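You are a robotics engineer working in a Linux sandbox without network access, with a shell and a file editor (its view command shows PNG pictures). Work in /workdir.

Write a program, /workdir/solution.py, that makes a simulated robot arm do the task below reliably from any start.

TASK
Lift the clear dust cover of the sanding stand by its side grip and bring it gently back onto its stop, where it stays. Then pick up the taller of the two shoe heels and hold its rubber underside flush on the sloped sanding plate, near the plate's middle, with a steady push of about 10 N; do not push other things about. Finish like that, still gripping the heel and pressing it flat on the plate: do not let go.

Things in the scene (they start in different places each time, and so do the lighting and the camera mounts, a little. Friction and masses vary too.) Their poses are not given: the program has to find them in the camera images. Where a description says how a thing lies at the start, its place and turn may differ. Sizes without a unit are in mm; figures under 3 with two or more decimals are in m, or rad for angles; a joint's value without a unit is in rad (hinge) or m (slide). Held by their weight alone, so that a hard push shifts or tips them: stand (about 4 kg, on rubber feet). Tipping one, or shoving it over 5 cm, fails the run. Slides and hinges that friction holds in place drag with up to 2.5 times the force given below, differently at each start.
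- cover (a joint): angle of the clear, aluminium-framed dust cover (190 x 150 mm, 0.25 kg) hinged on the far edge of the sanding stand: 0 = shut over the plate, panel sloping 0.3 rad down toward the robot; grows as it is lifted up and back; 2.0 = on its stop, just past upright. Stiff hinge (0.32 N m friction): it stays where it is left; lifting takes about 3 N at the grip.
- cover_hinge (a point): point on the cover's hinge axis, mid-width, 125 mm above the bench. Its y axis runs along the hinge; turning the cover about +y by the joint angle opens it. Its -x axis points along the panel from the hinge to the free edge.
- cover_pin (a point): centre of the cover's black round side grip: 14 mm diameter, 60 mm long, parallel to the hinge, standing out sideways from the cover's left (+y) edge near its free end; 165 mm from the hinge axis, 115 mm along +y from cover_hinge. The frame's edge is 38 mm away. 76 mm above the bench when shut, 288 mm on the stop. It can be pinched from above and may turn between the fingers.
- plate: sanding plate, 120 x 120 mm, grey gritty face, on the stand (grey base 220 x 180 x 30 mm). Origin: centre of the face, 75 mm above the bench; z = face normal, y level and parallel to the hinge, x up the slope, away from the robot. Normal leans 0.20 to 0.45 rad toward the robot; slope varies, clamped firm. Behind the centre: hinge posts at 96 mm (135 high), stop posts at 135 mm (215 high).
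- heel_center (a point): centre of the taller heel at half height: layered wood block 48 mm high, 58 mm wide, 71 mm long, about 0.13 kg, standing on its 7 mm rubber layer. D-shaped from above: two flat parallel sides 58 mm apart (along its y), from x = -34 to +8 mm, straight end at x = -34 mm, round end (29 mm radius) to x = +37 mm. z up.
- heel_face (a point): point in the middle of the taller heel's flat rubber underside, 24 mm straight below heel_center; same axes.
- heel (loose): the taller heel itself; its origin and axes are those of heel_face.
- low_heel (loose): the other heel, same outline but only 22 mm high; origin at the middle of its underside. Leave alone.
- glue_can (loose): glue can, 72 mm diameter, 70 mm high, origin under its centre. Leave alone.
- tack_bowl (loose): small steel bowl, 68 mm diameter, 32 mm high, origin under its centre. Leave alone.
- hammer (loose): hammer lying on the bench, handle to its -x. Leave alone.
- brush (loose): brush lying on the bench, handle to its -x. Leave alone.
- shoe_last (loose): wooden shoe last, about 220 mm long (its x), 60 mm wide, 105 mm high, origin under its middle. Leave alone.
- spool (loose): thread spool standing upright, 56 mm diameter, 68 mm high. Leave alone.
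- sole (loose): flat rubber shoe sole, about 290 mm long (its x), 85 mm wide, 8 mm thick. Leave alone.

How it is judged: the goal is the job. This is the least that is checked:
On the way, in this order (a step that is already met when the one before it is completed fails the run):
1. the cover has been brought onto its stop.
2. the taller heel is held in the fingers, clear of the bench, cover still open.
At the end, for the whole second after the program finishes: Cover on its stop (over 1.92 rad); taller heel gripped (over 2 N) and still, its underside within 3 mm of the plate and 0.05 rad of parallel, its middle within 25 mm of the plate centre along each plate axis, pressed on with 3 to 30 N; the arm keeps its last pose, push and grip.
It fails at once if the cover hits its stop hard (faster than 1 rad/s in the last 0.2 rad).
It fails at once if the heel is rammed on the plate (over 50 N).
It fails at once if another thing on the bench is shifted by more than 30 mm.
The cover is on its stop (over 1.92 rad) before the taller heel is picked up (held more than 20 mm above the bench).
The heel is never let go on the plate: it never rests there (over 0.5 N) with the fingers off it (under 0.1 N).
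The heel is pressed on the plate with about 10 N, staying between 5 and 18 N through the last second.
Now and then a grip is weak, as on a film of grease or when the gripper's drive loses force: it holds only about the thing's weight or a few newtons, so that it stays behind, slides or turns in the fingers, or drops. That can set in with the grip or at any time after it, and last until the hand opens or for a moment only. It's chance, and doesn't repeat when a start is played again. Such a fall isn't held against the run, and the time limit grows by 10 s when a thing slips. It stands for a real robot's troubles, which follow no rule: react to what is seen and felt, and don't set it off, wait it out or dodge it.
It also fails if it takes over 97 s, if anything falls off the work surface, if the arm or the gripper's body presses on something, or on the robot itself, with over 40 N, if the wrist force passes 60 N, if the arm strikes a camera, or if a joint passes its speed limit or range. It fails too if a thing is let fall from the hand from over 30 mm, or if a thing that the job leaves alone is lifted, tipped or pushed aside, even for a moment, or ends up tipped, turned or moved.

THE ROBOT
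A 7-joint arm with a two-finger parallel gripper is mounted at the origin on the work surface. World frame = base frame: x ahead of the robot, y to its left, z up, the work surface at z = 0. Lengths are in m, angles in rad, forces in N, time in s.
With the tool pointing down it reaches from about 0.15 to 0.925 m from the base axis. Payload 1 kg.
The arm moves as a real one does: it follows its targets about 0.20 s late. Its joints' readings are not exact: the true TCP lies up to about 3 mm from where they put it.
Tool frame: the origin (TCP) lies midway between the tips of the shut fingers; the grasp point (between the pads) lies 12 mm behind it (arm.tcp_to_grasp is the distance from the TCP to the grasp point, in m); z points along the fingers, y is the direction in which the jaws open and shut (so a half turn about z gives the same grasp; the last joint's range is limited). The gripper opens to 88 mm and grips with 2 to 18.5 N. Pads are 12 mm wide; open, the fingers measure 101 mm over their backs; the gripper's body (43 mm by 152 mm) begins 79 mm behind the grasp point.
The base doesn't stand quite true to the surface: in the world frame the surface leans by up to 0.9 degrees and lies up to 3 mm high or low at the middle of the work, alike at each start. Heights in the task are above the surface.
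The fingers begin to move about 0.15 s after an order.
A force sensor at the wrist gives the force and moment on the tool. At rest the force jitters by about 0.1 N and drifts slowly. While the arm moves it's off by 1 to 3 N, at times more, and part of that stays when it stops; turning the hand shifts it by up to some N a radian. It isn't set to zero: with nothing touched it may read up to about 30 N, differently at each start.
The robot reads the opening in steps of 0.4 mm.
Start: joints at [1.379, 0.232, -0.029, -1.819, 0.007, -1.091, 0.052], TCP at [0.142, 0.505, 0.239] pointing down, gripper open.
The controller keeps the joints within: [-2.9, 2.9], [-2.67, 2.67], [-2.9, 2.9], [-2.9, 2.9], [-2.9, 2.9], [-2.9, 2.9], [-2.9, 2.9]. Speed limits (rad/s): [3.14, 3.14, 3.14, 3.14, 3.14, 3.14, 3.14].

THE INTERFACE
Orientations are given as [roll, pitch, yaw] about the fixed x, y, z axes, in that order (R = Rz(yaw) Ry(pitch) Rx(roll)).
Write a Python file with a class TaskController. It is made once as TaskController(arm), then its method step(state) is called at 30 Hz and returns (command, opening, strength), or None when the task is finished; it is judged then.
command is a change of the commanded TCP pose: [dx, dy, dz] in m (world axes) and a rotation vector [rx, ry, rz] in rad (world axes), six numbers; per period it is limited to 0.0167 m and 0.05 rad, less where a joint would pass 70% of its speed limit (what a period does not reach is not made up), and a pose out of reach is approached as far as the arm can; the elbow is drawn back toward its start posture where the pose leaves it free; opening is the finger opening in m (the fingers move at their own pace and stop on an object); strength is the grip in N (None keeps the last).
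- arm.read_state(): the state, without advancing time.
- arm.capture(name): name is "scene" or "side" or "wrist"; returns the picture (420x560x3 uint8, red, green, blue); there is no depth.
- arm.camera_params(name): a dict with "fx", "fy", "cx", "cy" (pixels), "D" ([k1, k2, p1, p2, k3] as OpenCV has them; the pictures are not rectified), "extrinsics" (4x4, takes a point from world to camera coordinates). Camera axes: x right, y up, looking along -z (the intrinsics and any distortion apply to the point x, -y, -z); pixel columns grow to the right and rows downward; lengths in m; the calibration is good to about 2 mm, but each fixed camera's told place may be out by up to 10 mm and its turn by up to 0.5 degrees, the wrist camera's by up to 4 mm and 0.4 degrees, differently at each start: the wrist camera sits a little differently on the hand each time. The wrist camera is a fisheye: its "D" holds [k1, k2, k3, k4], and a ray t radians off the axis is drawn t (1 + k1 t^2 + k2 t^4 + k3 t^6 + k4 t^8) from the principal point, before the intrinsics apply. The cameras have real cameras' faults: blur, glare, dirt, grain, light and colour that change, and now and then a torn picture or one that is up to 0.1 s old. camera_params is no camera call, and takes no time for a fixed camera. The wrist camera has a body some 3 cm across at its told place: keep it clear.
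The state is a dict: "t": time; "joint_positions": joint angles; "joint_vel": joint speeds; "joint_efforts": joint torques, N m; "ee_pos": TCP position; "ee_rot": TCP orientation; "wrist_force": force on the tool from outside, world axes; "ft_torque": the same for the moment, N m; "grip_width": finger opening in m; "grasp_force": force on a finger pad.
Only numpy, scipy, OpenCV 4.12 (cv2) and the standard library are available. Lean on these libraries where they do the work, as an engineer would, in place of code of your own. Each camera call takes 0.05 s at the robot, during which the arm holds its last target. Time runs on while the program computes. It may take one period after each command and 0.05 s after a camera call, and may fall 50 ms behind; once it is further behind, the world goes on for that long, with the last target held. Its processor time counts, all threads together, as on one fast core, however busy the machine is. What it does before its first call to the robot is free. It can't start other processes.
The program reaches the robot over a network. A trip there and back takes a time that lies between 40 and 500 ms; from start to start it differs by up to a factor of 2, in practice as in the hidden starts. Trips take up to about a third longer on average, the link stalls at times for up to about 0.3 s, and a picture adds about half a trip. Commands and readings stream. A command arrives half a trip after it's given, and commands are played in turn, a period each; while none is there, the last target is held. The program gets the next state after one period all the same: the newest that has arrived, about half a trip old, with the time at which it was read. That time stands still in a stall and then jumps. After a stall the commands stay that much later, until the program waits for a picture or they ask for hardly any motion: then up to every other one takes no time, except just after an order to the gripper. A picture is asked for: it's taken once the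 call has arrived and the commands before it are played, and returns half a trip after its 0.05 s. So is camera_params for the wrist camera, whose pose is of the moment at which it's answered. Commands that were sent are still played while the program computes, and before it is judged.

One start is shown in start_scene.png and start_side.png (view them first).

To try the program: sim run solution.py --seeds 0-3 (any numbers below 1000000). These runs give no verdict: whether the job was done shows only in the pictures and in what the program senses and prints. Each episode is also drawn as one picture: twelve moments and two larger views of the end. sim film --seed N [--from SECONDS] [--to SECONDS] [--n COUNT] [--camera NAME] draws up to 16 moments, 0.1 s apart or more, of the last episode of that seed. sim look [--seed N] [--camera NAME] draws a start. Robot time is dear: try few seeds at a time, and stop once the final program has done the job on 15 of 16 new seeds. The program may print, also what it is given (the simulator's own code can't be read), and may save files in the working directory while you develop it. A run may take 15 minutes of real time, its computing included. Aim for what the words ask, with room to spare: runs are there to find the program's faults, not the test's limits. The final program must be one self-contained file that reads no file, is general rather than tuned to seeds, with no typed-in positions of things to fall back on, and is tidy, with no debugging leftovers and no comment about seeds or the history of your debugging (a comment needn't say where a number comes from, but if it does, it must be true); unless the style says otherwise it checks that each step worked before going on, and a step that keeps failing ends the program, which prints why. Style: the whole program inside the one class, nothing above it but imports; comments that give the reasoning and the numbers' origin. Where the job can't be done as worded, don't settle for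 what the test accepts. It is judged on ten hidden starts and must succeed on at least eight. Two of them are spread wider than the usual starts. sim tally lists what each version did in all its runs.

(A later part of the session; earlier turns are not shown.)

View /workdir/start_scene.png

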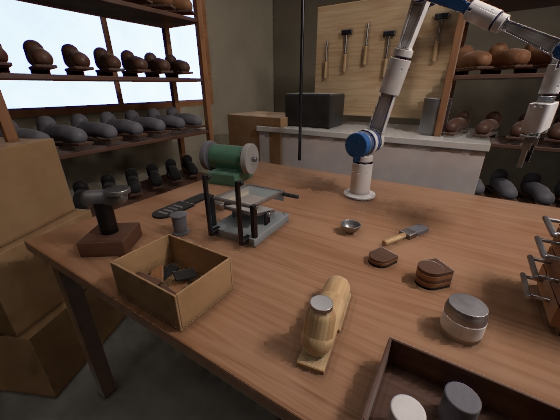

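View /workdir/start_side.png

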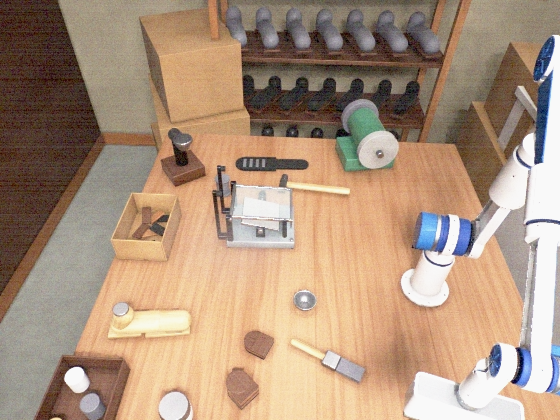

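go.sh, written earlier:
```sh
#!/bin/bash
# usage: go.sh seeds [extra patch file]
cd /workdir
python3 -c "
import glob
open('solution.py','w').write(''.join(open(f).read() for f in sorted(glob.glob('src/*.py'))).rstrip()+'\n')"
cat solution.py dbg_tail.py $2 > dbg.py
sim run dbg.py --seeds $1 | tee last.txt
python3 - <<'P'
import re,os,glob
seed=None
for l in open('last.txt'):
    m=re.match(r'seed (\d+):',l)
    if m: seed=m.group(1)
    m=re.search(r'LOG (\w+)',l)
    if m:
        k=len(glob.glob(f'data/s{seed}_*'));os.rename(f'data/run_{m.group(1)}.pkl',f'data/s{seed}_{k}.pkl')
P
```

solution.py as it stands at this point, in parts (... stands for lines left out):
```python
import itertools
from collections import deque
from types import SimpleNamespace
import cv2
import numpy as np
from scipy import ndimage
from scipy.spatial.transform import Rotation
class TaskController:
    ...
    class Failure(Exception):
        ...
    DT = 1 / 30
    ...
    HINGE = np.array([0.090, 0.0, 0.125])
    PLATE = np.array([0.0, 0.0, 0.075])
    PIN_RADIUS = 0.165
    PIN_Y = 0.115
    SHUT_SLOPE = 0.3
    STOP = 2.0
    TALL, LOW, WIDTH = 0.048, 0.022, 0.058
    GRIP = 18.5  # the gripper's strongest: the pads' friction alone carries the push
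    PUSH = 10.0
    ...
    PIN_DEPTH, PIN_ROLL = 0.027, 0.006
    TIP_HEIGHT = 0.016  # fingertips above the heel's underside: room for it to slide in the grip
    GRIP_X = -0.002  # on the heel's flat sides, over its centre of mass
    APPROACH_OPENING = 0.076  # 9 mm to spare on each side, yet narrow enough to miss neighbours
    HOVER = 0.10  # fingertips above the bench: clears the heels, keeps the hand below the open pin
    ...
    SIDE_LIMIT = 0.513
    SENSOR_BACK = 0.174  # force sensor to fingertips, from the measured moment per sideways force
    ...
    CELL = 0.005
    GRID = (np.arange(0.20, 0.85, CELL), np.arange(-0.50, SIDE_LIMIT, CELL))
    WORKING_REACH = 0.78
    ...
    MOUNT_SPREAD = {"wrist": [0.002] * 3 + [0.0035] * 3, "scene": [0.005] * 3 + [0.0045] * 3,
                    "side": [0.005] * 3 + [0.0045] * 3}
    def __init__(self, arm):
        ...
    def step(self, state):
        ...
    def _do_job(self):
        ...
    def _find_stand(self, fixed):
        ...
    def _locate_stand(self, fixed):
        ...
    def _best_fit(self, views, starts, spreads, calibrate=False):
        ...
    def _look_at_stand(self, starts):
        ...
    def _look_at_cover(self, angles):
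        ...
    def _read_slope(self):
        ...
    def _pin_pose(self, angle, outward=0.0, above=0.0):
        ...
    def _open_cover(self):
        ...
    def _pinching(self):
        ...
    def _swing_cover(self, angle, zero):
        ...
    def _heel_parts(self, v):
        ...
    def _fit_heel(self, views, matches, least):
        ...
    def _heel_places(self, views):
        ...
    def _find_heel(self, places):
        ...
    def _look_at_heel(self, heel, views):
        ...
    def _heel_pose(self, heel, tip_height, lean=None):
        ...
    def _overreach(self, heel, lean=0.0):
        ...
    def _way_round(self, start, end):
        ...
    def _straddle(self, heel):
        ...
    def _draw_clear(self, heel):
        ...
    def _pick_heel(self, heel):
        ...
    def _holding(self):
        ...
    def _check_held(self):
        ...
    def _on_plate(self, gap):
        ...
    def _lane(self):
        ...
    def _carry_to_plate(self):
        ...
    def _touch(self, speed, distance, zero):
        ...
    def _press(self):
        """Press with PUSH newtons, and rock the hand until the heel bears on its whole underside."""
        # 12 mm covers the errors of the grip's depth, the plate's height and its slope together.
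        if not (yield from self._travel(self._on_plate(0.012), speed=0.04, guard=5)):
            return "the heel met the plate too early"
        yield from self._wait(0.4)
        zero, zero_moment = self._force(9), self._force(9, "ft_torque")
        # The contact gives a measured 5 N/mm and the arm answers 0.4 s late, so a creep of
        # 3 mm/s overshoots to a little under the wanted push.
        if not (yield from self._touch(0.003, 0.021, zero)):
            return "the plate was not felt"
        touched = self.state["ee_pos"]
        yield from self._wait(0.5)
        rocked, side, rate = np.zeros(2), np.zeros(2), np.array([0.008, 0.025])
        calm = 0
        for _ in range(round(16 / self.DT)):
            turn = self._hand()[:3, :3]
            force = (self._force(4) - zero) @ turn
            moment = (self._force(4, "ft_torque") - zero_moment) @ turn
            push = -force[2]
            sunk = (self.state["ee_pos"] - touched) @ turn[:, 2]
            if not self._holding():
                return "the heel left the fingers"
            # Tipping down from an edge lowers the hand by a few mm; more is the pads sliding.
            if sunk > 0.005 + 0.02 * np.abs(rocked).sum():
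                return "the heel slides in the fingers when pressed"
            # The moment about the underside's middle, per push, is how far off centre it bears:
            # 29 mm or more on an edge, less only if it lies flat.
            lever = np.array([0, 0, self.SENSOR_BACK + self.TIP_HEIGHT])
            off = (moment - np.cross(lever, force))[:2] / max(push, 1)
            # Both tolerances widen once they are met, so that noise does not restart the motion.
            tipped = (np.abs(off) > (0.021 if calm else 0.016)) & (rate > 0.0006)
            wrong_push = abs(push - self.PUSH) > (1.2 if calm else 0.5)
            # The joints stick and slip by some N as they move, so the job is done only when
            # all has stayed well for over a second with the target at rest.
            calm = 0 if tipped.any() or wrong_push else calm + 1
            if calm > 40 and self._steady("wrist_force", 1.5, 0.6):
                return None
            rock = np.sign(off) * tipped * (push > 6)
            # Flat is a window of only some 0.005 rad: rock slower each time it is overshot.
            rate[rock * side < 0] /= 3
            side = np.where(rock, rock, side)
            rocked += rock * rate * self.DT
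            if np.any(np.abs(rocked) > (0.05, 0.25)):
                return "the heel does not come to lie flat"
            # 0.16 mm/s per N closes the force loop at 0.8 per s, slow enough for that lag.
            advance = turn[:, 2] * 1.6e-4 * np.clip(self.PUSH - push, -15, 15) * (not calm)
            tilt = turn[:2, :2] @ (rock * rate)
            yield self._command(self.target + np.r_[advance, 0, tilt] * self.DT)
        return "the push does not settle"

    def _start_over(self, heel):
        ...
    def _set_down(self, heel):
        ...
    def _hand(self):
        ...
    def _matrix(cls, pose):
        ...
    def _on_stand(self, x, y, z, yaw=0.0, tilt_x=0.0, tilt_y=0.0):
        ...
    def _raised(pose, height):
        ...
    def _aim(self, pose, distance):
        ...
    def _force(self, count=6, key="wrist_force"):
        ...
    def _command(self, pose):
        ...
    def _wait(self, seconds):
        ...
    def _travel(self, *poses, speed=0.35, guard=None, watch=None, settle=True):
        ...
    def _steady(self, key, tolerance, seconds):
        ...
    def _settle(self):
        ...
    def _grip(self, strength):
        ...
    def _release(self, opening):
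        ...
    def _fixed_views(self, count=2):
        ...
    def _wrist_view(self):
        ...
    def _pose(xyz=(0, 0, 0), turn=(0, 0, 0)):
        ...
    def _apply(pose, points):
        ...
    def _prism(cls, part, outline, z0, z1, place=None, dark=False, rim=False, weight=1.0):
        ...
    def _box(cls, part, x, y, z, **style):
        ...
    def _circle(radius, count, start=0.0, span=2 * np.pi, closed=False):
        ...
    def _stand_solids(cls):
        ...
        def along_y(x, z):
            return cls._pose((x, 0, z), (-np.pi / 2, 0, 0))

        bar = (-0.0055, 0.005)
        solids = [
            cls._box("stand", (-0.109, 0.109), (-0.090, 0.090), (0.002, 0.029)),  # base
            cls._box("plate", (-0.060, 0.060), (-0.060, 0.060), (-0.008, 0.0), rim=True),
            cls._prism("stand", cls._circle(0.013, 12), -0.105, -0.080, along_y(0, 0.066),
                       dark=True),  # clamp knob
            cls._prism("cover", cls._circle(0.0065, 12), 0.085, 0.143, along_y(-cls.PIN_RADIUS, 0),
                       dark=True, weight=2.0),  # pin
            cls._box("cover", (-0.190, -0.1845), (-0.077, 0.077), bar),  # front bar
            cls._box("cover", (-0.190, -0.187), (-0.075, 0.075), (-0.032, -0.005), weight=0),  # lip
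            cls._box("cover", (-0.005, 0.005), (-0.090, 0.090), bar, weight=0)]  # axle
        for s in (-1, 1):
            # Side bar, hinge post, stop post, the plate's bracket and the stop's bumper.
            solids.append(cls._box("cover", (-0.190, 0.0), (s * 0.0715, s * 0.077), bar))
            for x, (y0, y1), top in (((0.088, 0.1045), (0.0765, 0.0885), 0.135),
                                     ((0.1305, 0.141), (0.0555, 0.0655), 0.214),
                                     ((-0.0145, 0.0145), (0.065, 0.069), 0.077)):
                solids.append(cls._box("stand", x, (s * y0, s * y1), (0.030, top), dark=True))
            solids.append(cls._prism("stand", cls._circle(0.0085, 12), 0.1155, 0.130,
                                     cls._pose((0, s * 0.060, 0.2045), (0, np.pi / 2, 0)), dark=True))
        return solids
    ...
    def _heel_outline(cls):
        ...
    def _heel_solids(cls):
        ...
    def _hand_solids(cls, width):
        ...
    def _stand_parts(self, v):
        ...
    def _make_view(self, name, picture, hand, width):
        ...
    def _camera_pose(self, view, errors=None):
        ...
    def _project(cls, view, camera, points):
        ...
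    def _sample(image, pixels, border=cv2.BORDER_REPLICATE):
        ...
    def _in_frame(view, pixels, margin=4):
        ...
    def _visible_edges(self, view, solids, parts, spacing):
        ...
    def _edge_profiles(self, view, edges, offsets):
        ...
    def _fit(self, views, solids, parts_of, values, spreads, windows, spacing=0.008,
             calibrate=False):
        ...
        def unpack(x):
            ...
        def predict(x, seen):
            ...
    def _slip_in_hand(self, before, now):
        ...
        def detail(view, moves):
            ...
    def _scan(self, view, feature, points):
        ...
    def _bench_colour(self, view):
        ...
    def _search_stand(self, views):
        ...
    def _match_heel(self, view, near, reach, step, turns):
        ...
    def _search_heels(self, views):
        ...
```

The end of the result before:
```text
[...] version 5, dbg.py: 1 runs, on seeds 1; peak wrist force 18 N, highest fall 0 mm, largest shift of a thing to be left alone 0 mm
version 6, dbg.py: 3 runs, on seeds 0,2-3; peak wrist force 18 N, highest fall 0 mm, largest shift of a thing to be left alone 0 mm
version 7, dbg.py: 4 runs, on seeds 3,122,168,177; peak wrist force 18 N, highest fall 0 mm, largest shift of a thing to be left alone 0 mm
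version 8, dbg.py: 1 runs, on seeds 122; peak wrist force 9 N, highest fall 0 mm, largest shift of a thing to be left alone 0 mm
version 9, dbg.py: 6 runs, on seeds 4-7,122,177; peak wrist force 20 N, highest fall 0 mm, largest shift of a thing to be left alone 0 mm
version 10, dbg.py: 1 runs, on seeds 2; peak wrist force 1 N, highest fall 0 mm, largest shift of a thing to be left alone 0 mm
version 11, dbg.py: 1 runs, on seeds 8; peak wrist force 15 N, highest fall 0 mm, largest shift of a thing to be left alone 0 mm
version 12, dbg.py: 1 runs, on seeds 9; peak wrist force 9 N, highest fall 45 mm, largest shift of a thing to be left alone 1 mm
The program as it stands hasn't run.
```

```bash
cd /workdir && sed -n 228,262p src/b_const.py; echo ......; sed -n 255,315p src/c_vision.py; awk 'length>100{print FILENAME": "FNR": "$0}' src/*.py
```

```text
        raise self.Failure("the taller heel is not to be found standing on the bench")

    def _look_at_heel(self, heel, views):
        """Refine a heel's place from just above it; a second height shifts any glare."""
        near = np.array([heel["x"], heel["y"], heel["z"]])
        for height in (self.HOVER, self.HOVER - 0.02):
            above = self._heel_pose(heel, height)
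            yield from self._travel(*self._way_round(self.target, above), above)
            view = self._wrist_view()
            # Glare on its top can spoil the match, so where it was last seen is tried as well.
            matches = [(0, heel["x"], heel["y"], heel["yaw"]),
                       *self._match_heel(view, near, 0.02, 0.002, 48)]
            seen = self._fit_heel(views + [view], matches, 0.43)
            if seen:
                return seen
        return None

    def _heel_pose(self, heel, tip_height, lean=None):
        """Hand pose across the heel's flat sides, the way round that is nearer the stand's yaw.

        Unless a lean is given, the hand leans just enough to stay inside SIDE_LIMIT.
        """
        if lean is None:
            lean = next((lean for lean in np.arange(0, 0.3, 0.05)
                         if self._overreach(heel, lean) <= 0), 0.3)
        yaw = self.stand["yaw"] + (heel["yaw"] - self.stand["yaw"] + np.pi / 2) % np.pi - np.pi / 2
        pose = np.r_[self._apply(self._heel_parts(heel)["heel"], (self.GRIP_X, 0, self.TALL)),
                     yaw, self.stand["lean_x"] + lean, self.stand["lean_y"]]
        # It leans about a point 13 mm under the heel's top, and is raised for the lower finger.
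        pose[2] -= 0.013
        depth = self.TALL - 0.013 - tip_height - 0.02 * lean
        return pose + np.r_[depth * self._matrix(pose)[:3, 2], 0, 0, 0]

    def _overreach(self, heel, lean=0.0):
        """How far the gripper's body or the camera would pass SIDE_LIMIT in gripping the heel."""
......
            seen = [(view, edges) for view, edges in seen if len(edges.local)]
            if not seen:
                return numbers, {}
            offsets = np.arange(-2 * window - 4, 2 * window + 5.0)
            profile = np.vstack([self._edge_profiles(*pair, offsets) for pair in seen])
            before, after = np.roll(profile, 1, 1), np.roll(profile, -1, 1)
            peak = (profile > before) & (profile >= after)
            peak[:, [0, -1]] = False
            bend = np.minimum(before + after - 2 * profile, -1e-6)
            place = offsets + np.where(peak, (before - after) / (2 * bend), 0)
            weight = np.concatenate([edges.weight for _, edges in seen])
            jacobian = np.stack([predict(x + 1e-5 * e, seen) / 1e-5 for e in np.eye(len(x))], 1)
            move = np.zeros(len(x))
            for width in np.geomspace(window, max(window / 2, 1.0), 8):
                # Each model point is drawn to the edges near it, by their strength and nearness;
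                # the 0.1 stands for "no edge here".
                miss = place - (jacobian @ move)[:, None]
                vote = peak * profile * np.exp(-0.5 * (miss / width) ** 2)
                vote /= vote.sum(1, keepdims=True) + 0.1
                # Neighbouring points err alike, so each is trusted to two windows only.
                scaled = jacobian.T * weight / (2 * width) ** 2
                move = np.linalg.solve((scaled * vote.sum(1)) @ jacobian + np.diag(spread ** -2),
                                       scaled @ np.sum(vote * place, 1) + (prior - x) / spread ** 2)
            x = x + move
        numbers, errors = unpack(x)
        self.camera_errors.update(errors)
        found = np.max(peak * profile * np.exp(-0.5 * (miss / 1.5) ** 2), 1)
        part = np.concatenate([edges.part for _, edges in seen])
        # Five points that count as missed keep a mere glimpse of a part from scoring high.
        return numbers, {str(name): np.sum((found * weight)[part == name])
                         / (np.sum(weight[part == name]) + 5) for name in set(part)}

    def _slip_in_hand(self, before, now):
        """How far the held heel has slid out and pitched between the pads, going by its grain.

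        The heel and the camera move together, so its layers and grain stay put in the picture
        unless it slips. A move is believed only if it matches clearly better than none.
        """
        top = [(x, y, self.TALL) for x in np.arange(-0.034, 0.03, 0.001)
               for y in np.arange(-0.02, 0.021, 0.004)]
        across = np.arange(-0.022, 0.023, 0.002)
        end = np.full(len(across), -0.034) if before.turned else 0.008 + np.sqrt(0.029**2 - across**2)
        wall = [(x, y, z) for x, y in zip(end, across) for z in np.arange(0, self.TALL, 0.002)]
        # In the hand's frame, from the middle of the pads' contact, about which the heel turns.
        middle = (self.TALL + self.TIP_HEIGHT) / 2
        points = (np.array(top + wall) - (self.GRIP_X, 0, middle)) * (-1 if before.turned else 1, 1, -1)

        def detail(view, moves):
            light = np.ascontiguousarray(view.channels[..., 0])
            fine = cv2.GaussianBlur(light, (0, 0), 1.5) - cv2.GaussianBlur(light, (0, 0), 5)
            placed = np.array([self._apply(view.hand @ self._pose(
                (0, 0, self.TIP_HEIGHT - middle + slide), (0, pitch, 0)), points)
                for slide, pitch in moves])
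            values = self._sample(np.tanh(fine / 0.05),
                                  self._project(view, self._camera_pose(view), placed))
            values -= values.mean(1, keepdims=True)
            return values / (np.linalg.norm(values, axis=1, keepdims=True) + 1e-9)

        moves = [(0.0, 0.0), *itertools.product(np.arange(-0.012, 0.029, 0.002),
                                                np.arange(-0.48, 0.49, 0.04))]
        likeness = detail(now, moves) @ detail(before, moves[:1])[0]
src/b_const.py: 264:         body = self._apply(hand, list(itertools.product((-0.022, 0.022), (-0.076, 0.076), [-0.091])))
src/b_const.py: 366:         """Press with PUSH newtons, and rock the hand until the heel bears on its whole underside."""
src/b_const.py: 500:                 yield from self._travel(np.r_[self.state["ee_pos"] + (0, 0, 0.005), self.target[3:]])
src/c_vision.py: 74:                                      cls._pose((0, s * 0.060, 0.2045), (0, np.pi / 2, 0)), dark=True))
src/c_vision.py: 296:         end = np.full(len(across), -0.034) if before.turned else 0.008 + np.sqrt(0.029**2 - across**2)
src/c_vision.py: 300:         points = (np.array(top + wall) - (self.GRIP_X, 0, middle)) * (-1 if before.turned else 1, 1, -1)
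src/c_vision.py: 400:         match = (np.tanh(change[..., 2] / (0.02 + view.grain[2])) + 0.5 * np.tanh(change[..., 0] / 0.2)
```

```bash
cd /workdir && sed -n 260,285p src/b_const.py; cat ed.py
```

```text

    def _overreach(self, heel, lean=0.0):
        """How far the gripper's body or the camera would pass SIDE_LIMIT in gripping the heel."""
        hand = self._matrix(self._heel_pose(heel, self.TIP_HEIGHT, lean))
        body = self._apply(hand, list(itertools.product((-0.022, 0.022), (-0.076, 0.076), [-0.091])))
        return max(body[:, 1].max(), (hand @ self.mount)[1, 3] + 0.025) - self.SIDE_LIMIT

    def _way_round(self, start, end):
        """Waypoints that change height straight up or down, away from the open cover's pin."""
        low, high = sorted((start, end), key=lambda pose: pose[2])
        if high[2] - low[2] < 0.03:
            return []
        stand = self._stand_parts(self.stand)["stand"]
        x, y, _ = self._apply(np.linalg.inv(stand), low[:3])
        # The hand reaches 0.11 from its axis; the raised pin ends at x = 0.11, y = 0.145.
        shaft = self._apply(stand, (min(x, -0.04) if abs(y) < 0.27 else x, y, 0))[:2]
        return [np.r_[shaft, z, low[3:]] for z in (start[2], end[2])]

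    def _straddle(self, heel):
        """Lower the open fingers round the heel, slowly enough to stop on a touch."""
        yield from self._travel(self._heel_pose(heel, self.TALL + 0.012), speed=0.15)
        return (yield from self._travel(self._heel_pose(heel, self.TIP_HEIGHT), speed=0.025,
                                        guard=6))

    def _draw_clear(self, heel):
        """A heel too near the cabinet for an upright hand is first drawn in with a leaning one."""
def sub(f,a,b):
    f={'b':'src/b_const.py','c':'src/c_vision.py','a':'src/a_head.py'}.get(f,f)
    s=open(f).read();assert s.count(a)==1,(a,s.count(a));open(f,'w').write(s.replace(a,b))
def between(f,a,b,new):
    f={'b':'src/b_const.py','c':'src/c_vision.py','a':'src/a_head.py'}.get(f,f)
    s=open(f).read();i=s.index(a);j=s.index(b,i);open(f,'w').write(s[:i]+new+s[j:])
```

```bash
cd /workdir && python3 - <<'P'
from ed import *
sub('b','''        body = self._apply(hand, list(itertools.product((-0.022, 0.022), (-0.076, 0.076), [-0.091])))
''','''        corners = itertools.product((-0.022, 0.022), (-0.076, 0.076), [-0.091])
        body = self._apply(hand, list(corners))
''')
sub('b','''"""Press with PUSH newtons, and rock the hand until the heel bears on its whole underside."""''','''"""Press with PUSH newtons, and rock the hand until the whole underside bears."""''')
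sub('b','''                yield from self._travel(np.r_[self.state["ee_pos"] + (0, 0, 0.005), self.target[3:]])
''','''                back = self.state["ee_pos"] + (0, 0, 0.005)
                yield from self._travel(np.r_[back, self.target[3:]])
''')
sub('b','''            # Both tolerances widen once they are met, so that noise does not restart the motion.
''','''            # Both tolerances widen once they are met, so that noise does not restart the motion.
            # An axis that has been rocked to and fro down to a crawl has flat closely bracketed.
''')
sub('c','''            solids.append(cls._prism("stand", cls._circle(0.0085, 12), 0.1155, 0.130,
                                     cls._pose((0, s * 0.060, 0.2045), (0, np.pi / 2, 0)), dark=True))
''','''            bumper = cls._pose((0, s * 0.060, 0.2045), (0, np.pi / 2, 0))
            solids.append(cls._prism("stand", cls._circle(0.0085, 12), 0.1155, 0.130, bumper,
                                     dark=True))
''')
sub('c','''        end = np.full(len(across), -0.034) if before.turned else 0.008 + np.sqrt(0.029**2 - across**2)
''','''        # The end that faces the camera is the straight one if the heel is turned, else the round.
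        end = np.where(before.turned, -0.034, 0.008 + np.sqrt(0.029 ** 2 - across ** 2))
''')
sub('c','''        points = (np.array(top + wall) - (self.GRIP_X, 0, middle)) * (-1 if before.turned else 1, 1, -1)
''','''        flip = (-1 if before.turned else 1, 1, -1)
        points = (np.array(top + wall) - (self.GRIP_X, 0, middle)) * flip
''')
sub('c','''        match = (np.tanh(change[..., 2] / (0.02 + view.grain[2])) + 0.5 * np.tanh(change[..., 0] / 0.2)
''','''        match = (np.tanh(change[..., 2] / (0.02 + view.grain[2]))
                 + 0.5 * np.tanh(change[..., 0] / 0.2)
''')
P
awk 'length>100{print FILENAME": "FNR": "$0}' src/*.py; ./go.sh 200-203 && python3 summ.py s200_0 s201_0 s202_0 s203_0
```

```text
seed 200: ran (52.58 s, 2.95 s of it while the program computed)
  peaks (forces smoothed over 0.04 s; joint_speed as a share of its limit): {'wrist_N': 15.6, 'joint_speed': 0.41}
  printed:
    Done: cover on its stop, heel pressed flush on the plate.
    LOG c0540e
seed 201: ran (52.18 s, 2.88 s of it while the program computed)
  peaks (forces smoothed over 0.04 s; joint_speed as a share of its limit): {'wrist_N': 14.81, 'joint_speed': 0.42}
  printed:
    Done: cover on its stop, heel pressed flush on the plate.
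    LOG 490b9f
seed 202: ran (82.63 s, 3.52 s of it while the program computed)
  peaks (forces smoothed over 0.04 s; joint_speed as a share of its limit): {'wrist_N': 12.63, 'joint_speed': 0.45}
  printed:
    Trying again: the heel slides in the fingers when pressed.
    slip 54.2 [-0.012 -0.   ] gf 12.0
    Done: cover on its stop, heel pressed flush on the plate.
    LOG 2497cd
seed 203: ran (48.81 s, 2.9 s of it while the program computed)
  peaks (forces smoothed over 0.04 s; joint_speed as a share of its limit): {'wrist_N': 13.71, 'joint_speed': 0.44}
  printed:
    Done: cover on its stop, heel pressed flush on the plate.
    LOG e6146e
seed 200 drawn, picture: /workdir/pics/film_38_200.png
seed 201 drawn, picture: /workdir/pics/film_38_201.png
seed 202 drawn, picture: /workdir/pics/film_38_202.png
seed 203 drawn, picture: /workdir/pics/film_38_203.png
4 run
s200_0 T=51.1 stand [ 0.5746 -0.14   -0.0023 -0.1263  0.0026  0.0062  0.3108  2.0027]
   fits a0.169 s0.318 0.76/0.75/0.43 | a0.167 s0.326 0.77/0.76/0.43 | mount [ 1.8  0.2  0.4 -2.7  0.3  3.1]
   heel h22z2(0.518,0.160):0.82 h48z-1(0.524,0.157):0.52 h48z-1(0.617,0.289):0.68 h48z-3(0.616,0.288):0.69
   swing max 8.8 stop 9.6 end cmd angle 2.003   press 7.3s peak 16.6 F [ -1.2  -0.8 -10.3] off mm [ 4. -5.] tool axis in plate [-0.0185  0.0033] face [ 0.6 -0.2  0.9] gf 18.5
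s201_0 T=50.7 stand [ 0.5208 -0.1845 -0.0021  0.0364  0.0032  0.0086  0.3513  2.0012]
   fits a0.160 s0.349 0.80/0.78/0.56 | a0.156 s0.360 0.80/0.79/0.56 | mount [ 2.1  1.1  0.6 -1.3  5.8 14.2]
   heel h48z-2(0.499,0.260):0.84 h48z-4(0.498,0.258):0.78
   swing max 8.9 stop 10.9 end cmd angle 2.001   press 4.4s peak 16.2 F [-0.9 -1.5 -9.8] off mm [-1.  5.] tool axis in plate [-0.0121  0.006 ] face [ 0.3 -0.4 -1.6] gf 18.5
s202_0 T=81.2 stand [ 0.5838 -0.1376 -0.0028  0.0799  0.0055  0.0077  0.2663  2.0051]
   fits a0.134 s0.268 0.76/0.76/0.46 | a0.133 s0.269 0.77/0.76/0.46 | mount [ 2.5  3.5  1.4 -0.8  3.5  9.9]
   heel h48z-2(0.501,0.414):0.71 h48z-4(0.500,0.413):0.71 h48z-2(0.500,0.415):0.74
   swing max 7.3 stop 9.9 end cmd angle 2.006   press 34.4s peak 13.1 F [ -0.6  -1.3 -10.4] off mm [ 0. -6.] tool axis in plate [-0.0151  0.009 ] face [ 2.  -0.9  0.8] gf 18.5
s203_0 T=47.4 stand [ 0.5817 -0.0727 -0.0036 -0.1085  0.0054  0.0057  0.2638  2.0037]
   fits a0.261 s0.267 0.68/0.75/0.54 | a0.260 s0.264 0.69/0.76/0.54 | mount [ 1.   1.7  2.3 -3.7  2.4  7.8]
   heel h22z-0(0.477,0.347):0.80 h22z-1(0.483,0.348):0.53 h48z-1(0.616,0.298):0.83 h48z-4(0.615,0.296):0.71
   swing max 8.2 stop 9.8 end cmd angle 2.001   press 3.8s peak 14.8 F [-1.1  0.2 -9.8] off mm [7. 5.] tool axis in plate [-0.0142  0.0034] face [ 1.9 -0.2  0.5] gf 18.5
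```

View /workdir/pics/film_38_202.png

View /workdir/pics/film_38_200.png

```bash
cd /workdir && cat pr.py; python3 - <<'P'
import pickle,numpy as np
np.set_printoptions(precision=3,suppress=True,linewidth=170)
d=pickle.load(open('data/s202_0.pkl','rb'));L=d['L']
last=None
for st,t,n,o in L:
    k=tuple(n[1:3])
    if k!=last: print(round(st['t'],1),k,round(st['grasp_force'],1),round(st['grip_width'],4));last=k
for st,t,n,o in L[::4]:
    if 38<st['t']<50: print(round(st['t'],2),n[-1],st['ee_pos'],st['wrist_force'],round(st['grasp_force'],1))
P
```

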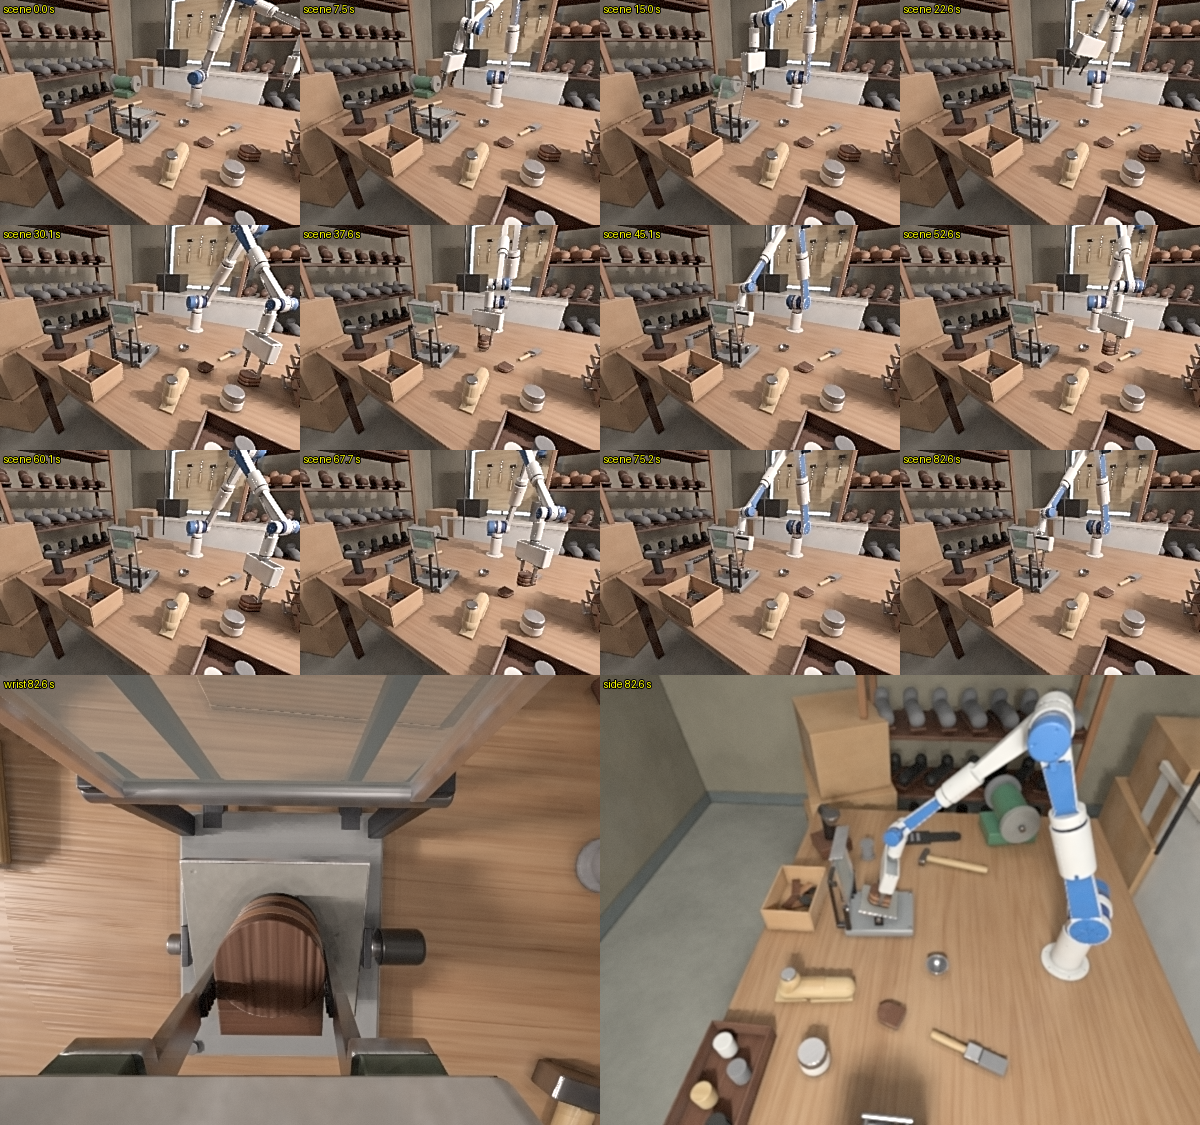

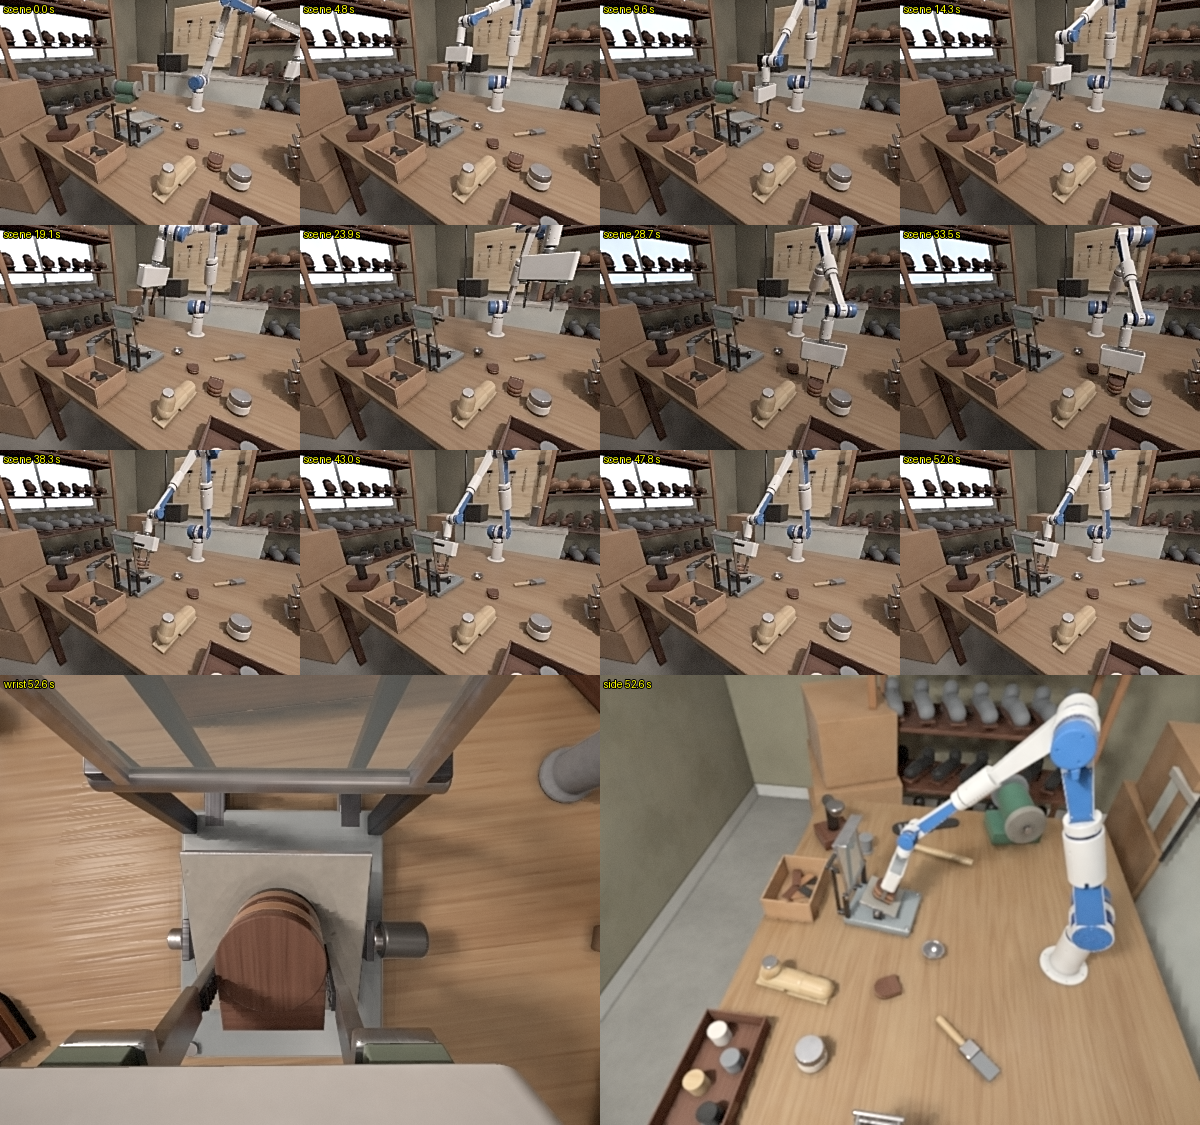

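```text
from rep import *
ims=[]
for tag in sys.argv[1:]:
    d=pickle.load(open(f'data/{tag}.pkl','rb'));L=d['L'];N=d['notes']
    X=[l for l in L if '_press' in l[2] and l[0]['t']>N['t']+1]
    t=np.array([l[0]['t'] for l in X]);R=np.array([hand(l[0])[:3,:3] for l in X])
    F=np.einsum('nij,ni->nj',R,np.array([l[0]['wrist_force'] for l in X])-N['zero']);T=np.einsum('nij,ni->nj',R,np.array([l[0]['ft_torque'] for l in X])-N['zt'])
    off=((T-np.cross([0,0,.19],F))[:,:2]/np.maximum(-F[:,2:],3)*1000).clip(-40,40)
    tg=np.array([l[1] for l in X])
    plot({tag+' F':F,'off':off,'tilt cmd':tg[:,4:]-tg[0,4:]},t,'x.png',H=170,W=700);ims.append(cv2.imread('x.png'))
    Q=np.array([l[0]['joint_positions'] for l in L]);v=np.abs([l[0]['joint_vel'] for l in L]);k=v.max(1).argmax()
    print(tag,Q[-1],'q6 max',Q[:,5].max().round(2),'absmax',np.abs(Q).max(0).round(1),'fastest',L[k][2][1:],v[k].round(1))
cv2.imwrite('o1.png',mont(ims,3))
0.1 ('_find_stand', '_travel') 0.0 0.0882
7.0 ('_open_cover', '_travel') 0.0 0.0878
11.5 ('_open_cover', '_grip') 0.0 0.05
12.1 ('_open_cover', '_swing_cover') 12.0 0.0125
17.9 ('_open_cover', '_release') 12.0 0.0136
18.4 ('_open_cover', '_travel') 0.0 0.0471
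20.1 ('_find_heel', '_travel') 0.0 0.05
24.2 ('_find_heel', '_look_at_heel') 0.0 0.076
27.8 ('_pick_heel', '_straddle') 0.0 0.076
31.9 ('_pick_heel', '_grip') 0.0 0.076
32.5 ('_pick_heel', '_travel') 13.3 0.0578
35.5 ('_carry_to_plate', '_travel') 12.0 0.0578
39.2 ('_press', '_travel') 12.0 0.0578
40.7 ('_press', '_wait') 12.0 0.0578
41.1 ('_press', '_touch') 12.0 0.0578
46.2 ('_press', '_wait') 12.0 0.0578
46.7 ('_press',) 12.0 0.0578
49.9 ('_start_over', '_travel') 12.0 0.0578
54.0 ('_start_over', '_set_down') 12.0 0.0578
57.1 ('_start_over', '_release') 12.7 0.0578
57.5 ('_start_over', '_travel') 2.7 0.0703
58.3 ('_start_over', '_look_at_heel') 0.0 0.076
58.9 ('_pick_heel', '_straddle') 0.0 0.076
62.8 ('_pick_heel', '_grip') 0.0 0.076
63.4 ('_pick_heel', '_travel') 18.5 0.0578
66.4 ('_carry_to_plate', '_travel') 18.5 0.0578
70.0 ('_press', '_travel') 18.5 0.0578
71.6 ('_press', '_wait') 18.5 0.0578
72.0 ('_press', '_touch') 18.5 0.0578
76.0 ('_press', '_wait') 18.5 0.0578
76.5 ('_press',) 18.5 0.0578
81.2 () 18.5 0.0578
38.02 _travel [0.517 0.012 0.12 ] [-3.109 -7.127  6.572] 12.0
38.16 _travel [ 0.53  -0.017  0.127] [-4.802 -5.777  5.357] 12.0
38.29 _travel [ 0.542 -0.047  0.129] [-3.72  -6.342  6.32 ] 12.0
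38.42 _travel [ 0.553 -0.078  0.127] [-3.13  -4.512  7.602] 12.0
38.56 _travel [ 0.562 -0.108  0.123] [-4.498 -8.016  5.558] 12.0
38.69 _travel [ 0.568 -0.128  0.12 ] [-4.955 -6.076  6.655] 12.0
38.83 _travel [ 0.571 -0.136  0.118] [-4.324 -5.009  6.072] 12.0
38.96 _travel [ 0.572 -0.138  0.118] [-4.258 -5.334  5.448] 12.0
39.09 _travel [ 0.573 -0.138  0.117] [-4.492 -5.592  5.851] 12.0
39.53 _travel [ 0.573 -0.139  0.117] [-4.693 -5.782  5.724] 12.0
39.67 _travel [ 0.573 -0.139  0.117] [-4.638 -5.727  5.663] 12.0
39.8 _travel [ 0.573 -0.139  0.117] [-4.837 -5.803  5.667] 12.0
39.93 _travel [ 0.573 -0.139  0.117] [-5.089 -6.069  5.948] 12.0
40.07 _travel [ 0.574 -0.139  0.114] [-4.332 -6.194  6.552] 12.0
40.2 _travel [ 0.575 -0.139  0.11 ] [-4.449 -5.666  5.335] 12.0
40.33 _travel [ 0.576 -0.139  0.106] [-4.795 -5.923  5.596] 12.0
40.47 _travel [ 0.577 -0.139  0.102] [-4.156 -5.65   5.493] 12.0
40.6 _travel [ 0.578 -0.139  0.101] [-4.577 -5.972  6.047] 12.0
40.73 _wait [ 0.578 -0.139  0.1  ] [-4.883 -5.728  5.989] 12.0
40.87 _wait [ 0.577 -0.139  0.1  ] [-4.647 -5.811  6.131] 12.0
41.0 _wait [ 0.577 -0.139  0.1  ] [-4.84  -5.904  6.357] 12.0
41.13 _touch [ 0.577 -0.139  0.1  ] [-4.892 -5.728  6.14 ] 12.0
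41.27 _touch [ 0.577 -0.139  0.1  ] [-4.703 -5.772  6.24 ] 12.0
41.4 _touch [ 0.577 -0.139  0.099] [-4.654 -5.817  6.097] 12.0
41.53 _touch [ 0.577 -0.139  0.099] [-4.807 -5.655  5.962] 12.0
41.67 _touch [ 0.577 -0.139  0.099] [-4.642 -6.116  6.313] 12.0
41.8 _touch [ 0.577 -0.139  0.098] [-4.348 -5.843  6.032] 12.0
41.93 _touch [ 0.577 -0.139  0.098] [-4.341 -5.811  5.923] 12.0
42.07 _touch [ 0.577 -0.139  0.097] [-4.613 -5.852  6.159] 12.0
42.2 _touch [ 0.578 -0.139  0.097] [-4.529 -5.955  6.218] 12.0
42.33 _touch [ 0.578 -0.139  0.097] [-4.653 -5.738  5.945] 12.0
42.47 _touch [ 0.578 -0.139  0.097] [-4.872 -5.95   5.981] 12.0
42.6 _touch [ 0.578 -0.139  0.096] [-4.763 -5.907  5.844] 12.0
42.73 _touch [ 0.578 -0.139  0.096] [-4.465 -5.952  5.709] 12.0
42.87 _touch [ 0.578 -0.139  0.095] [-4.88  -5.689  5.769] 12.0
43.0 _touch [ 0.579 -0.139  0.095] [-4.806 -5.881  5.411] 12.0
43.13 _touch [ 0.579 -0.139  0.095] [-4.629 -5.999  5.624] 12.0
43.27 _touch [ 0.579 -0.139  0.094] [-4.605 -6.059  5.524] 12.0
43.4 _touch [ 0.579 -0.139  0.094] [-4.362 -6.174  5.938] 12.0
43.53 _touch [ 0.579 -0.139  0.093] [-4.745 -5.89   5.918] 12.0
43.67 _touch [ 0.579 -0.139  0.093] [-4.567 -5.736  5.766] 12.0
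43.8 _touch [ 0.579 -0.139  0.093] [-4.404 -5.786  5.761] 12.0
43.93 _touch [ 0.579 -0.139  0.092] [-4.627 -5.646  5.848] 12.0
44.07 _touch [ 0.579 -0.139  0.092] [-4.565 -5.852  5.548] 12.0
44.2 _touch [ 0.579 -0.139  0.092] [-4.66  -6.045  5.725] 12.0
44.33 _touch [ 0.58  -0.139  0.091] [-4.897 -6.253  5.733] 12.0
44.47 _touch [ 0.58  -0.139  0.091] [-4.712 -6.098  5.546] 12.0
44.6 _touch [ 0.58  -0.139  0.09 ] [-4.587 -6.075  5.602] 12.0
44.73 _touch [ 0.58  -0.139  0.09 ] [-4.724 -5.872  5.799] 12.0
44.87 _touch [ 0.58  -0.139  0.09 ] [-4.65  -5.998  5.735] 12.0
45.0 _touch [ 0.58  -0.139  0.089] [-4.791 -5.977  5.791] 12.0
45.13 _touch [ 0.58  -0.139  0.089] [-4.433 -5.852  5.95 ] 12.0
45.27 _touch [ 0.58  -0.139  0.088] [-4.615 -6.009  5.846] 12.0
45.4 _touch [ 0.58  -0.139  0.088] [-4.654 -5.901  5.744] 12.0
45.53 _touch [ 0.58  -0.139  0.088] [-4.531 -5.958  5.737] 12.0
45.67 _touch [ 0.581 -0.139  0.087] [-4.788 -5.787  5.845] 12.0
45.8 _touch [ 0.581 -0.139  0.087] [-4.726 -5.824  5.777] 12.0
45.93 _touch [ 0.581 -0.138  0.087] [-5.119 -5.406  7.473] 12.0
46.07 _touch [ 0.581 -0.138  0.087] [-4.841 -5.332  7.59 ] 12.0
46.2 _touch [ 0.581 -0.138  0.086] [-4.687 -5.416  7.761] 12.0
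46.33 _wait [ 0.581 -0.138  0.086] [-4.742 -5.344  7.875] 12.0
46.47 _wait [ 0.582 -0.138  0.085] [-4.516 -5.724  7.903] 12.0
46.6 _wait [ 0.582 -0.138  0.085] [-4.824 -5.549  7.955] 12.0
46.73 _press [ 0.582 -0.138  0.085] [-4.74  -5.663  7.883] 12.0
46.87 _press [ 0.582 -0.138  0.085] [-4.669 -5.89   7.938] 12.0
47.0 _press [ 0.582 -0.138  0.085] [-4.737 -5.709  7.996] 12.0
47.13 _press [ 0.582 -0.138  0.085] [-4.554 -5.644  7.951] 12.0
47.27 _press [ 0.582 -0.138  0.085] [-4.632 -5.684  7.896] 12.0
47.4 _press [ 0.582 -0.138  0.084] [-4.792 -5.502  7.925] 12.0
47.53 _press [ 0.582 -0.138  0.084] [-4.55  -5.55   7.894] 12.0
47.67 _press [ 0.582 -0.138  0.084] [-4.759 -5.422  7.725] 12.0
47.8 _press [ 0.582 -0.138  0.084] [-4.824 -5.547  7.763] 12.0
47.93 _press [ 0.582 -0.138  0.084] [-4.641 -5.647  7.753] 12.0
48.07 _press [ 0.582 -0.138  0.083] [-4.812 -5.638  7.726] 12.0
48.2 _press [ 0.582 -0.138  0.083] [-4.55  -5.78   7.581] 12.0
48.33 _press [ 0.582 -0.138  0.083] [-4.839 -5.784  7.629] 12.0
48.47 _press [ 0.582 -0.138  0.083] [-4.945 -5.861  7.665] 12.0
48.6 _press [ 0.582 -0.138  0.083] [-4.929 -5.67   7.742] 12.0
48.73 _press [ 0.582 -0.138  0.083] [-4.949 -5.346  7.698] 12.0
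48.87 _press [ 0.582 -0.138  0.082] [-5.129 -5.291  7.608] 12.0
49.0 _press [ 0.582 -0.139  0.082] [-5.112 -5.442  7.788] 12.0
49.13 _press [ 0.582 -0.138  0.082] [-5.073 -5.642  7.527] 12.0
49.27 _press [ 0.582 -0.138  0.082] [-5.037 -5.77   7.479] 12.0
49.4 _press [ 0.582 -0.138  0.082] [-5.096 -5.534  7.613] 12.0
49.53 _press [ 0.582 -0.138  0.081] [-5.086 -5.677  7.443] 12.0
49.67 _press [ 0.582 -0.138  0.081] [-4.936 -5.673  7.334] 12.0
49.8 _press [ 0.582 -0.138  0.081] [-5.    -5.457  7.642] 12.0
49.93 _travel [ 0.582 -0.139  0.081] [-4.806 -5.709  7.707] 12.0
```

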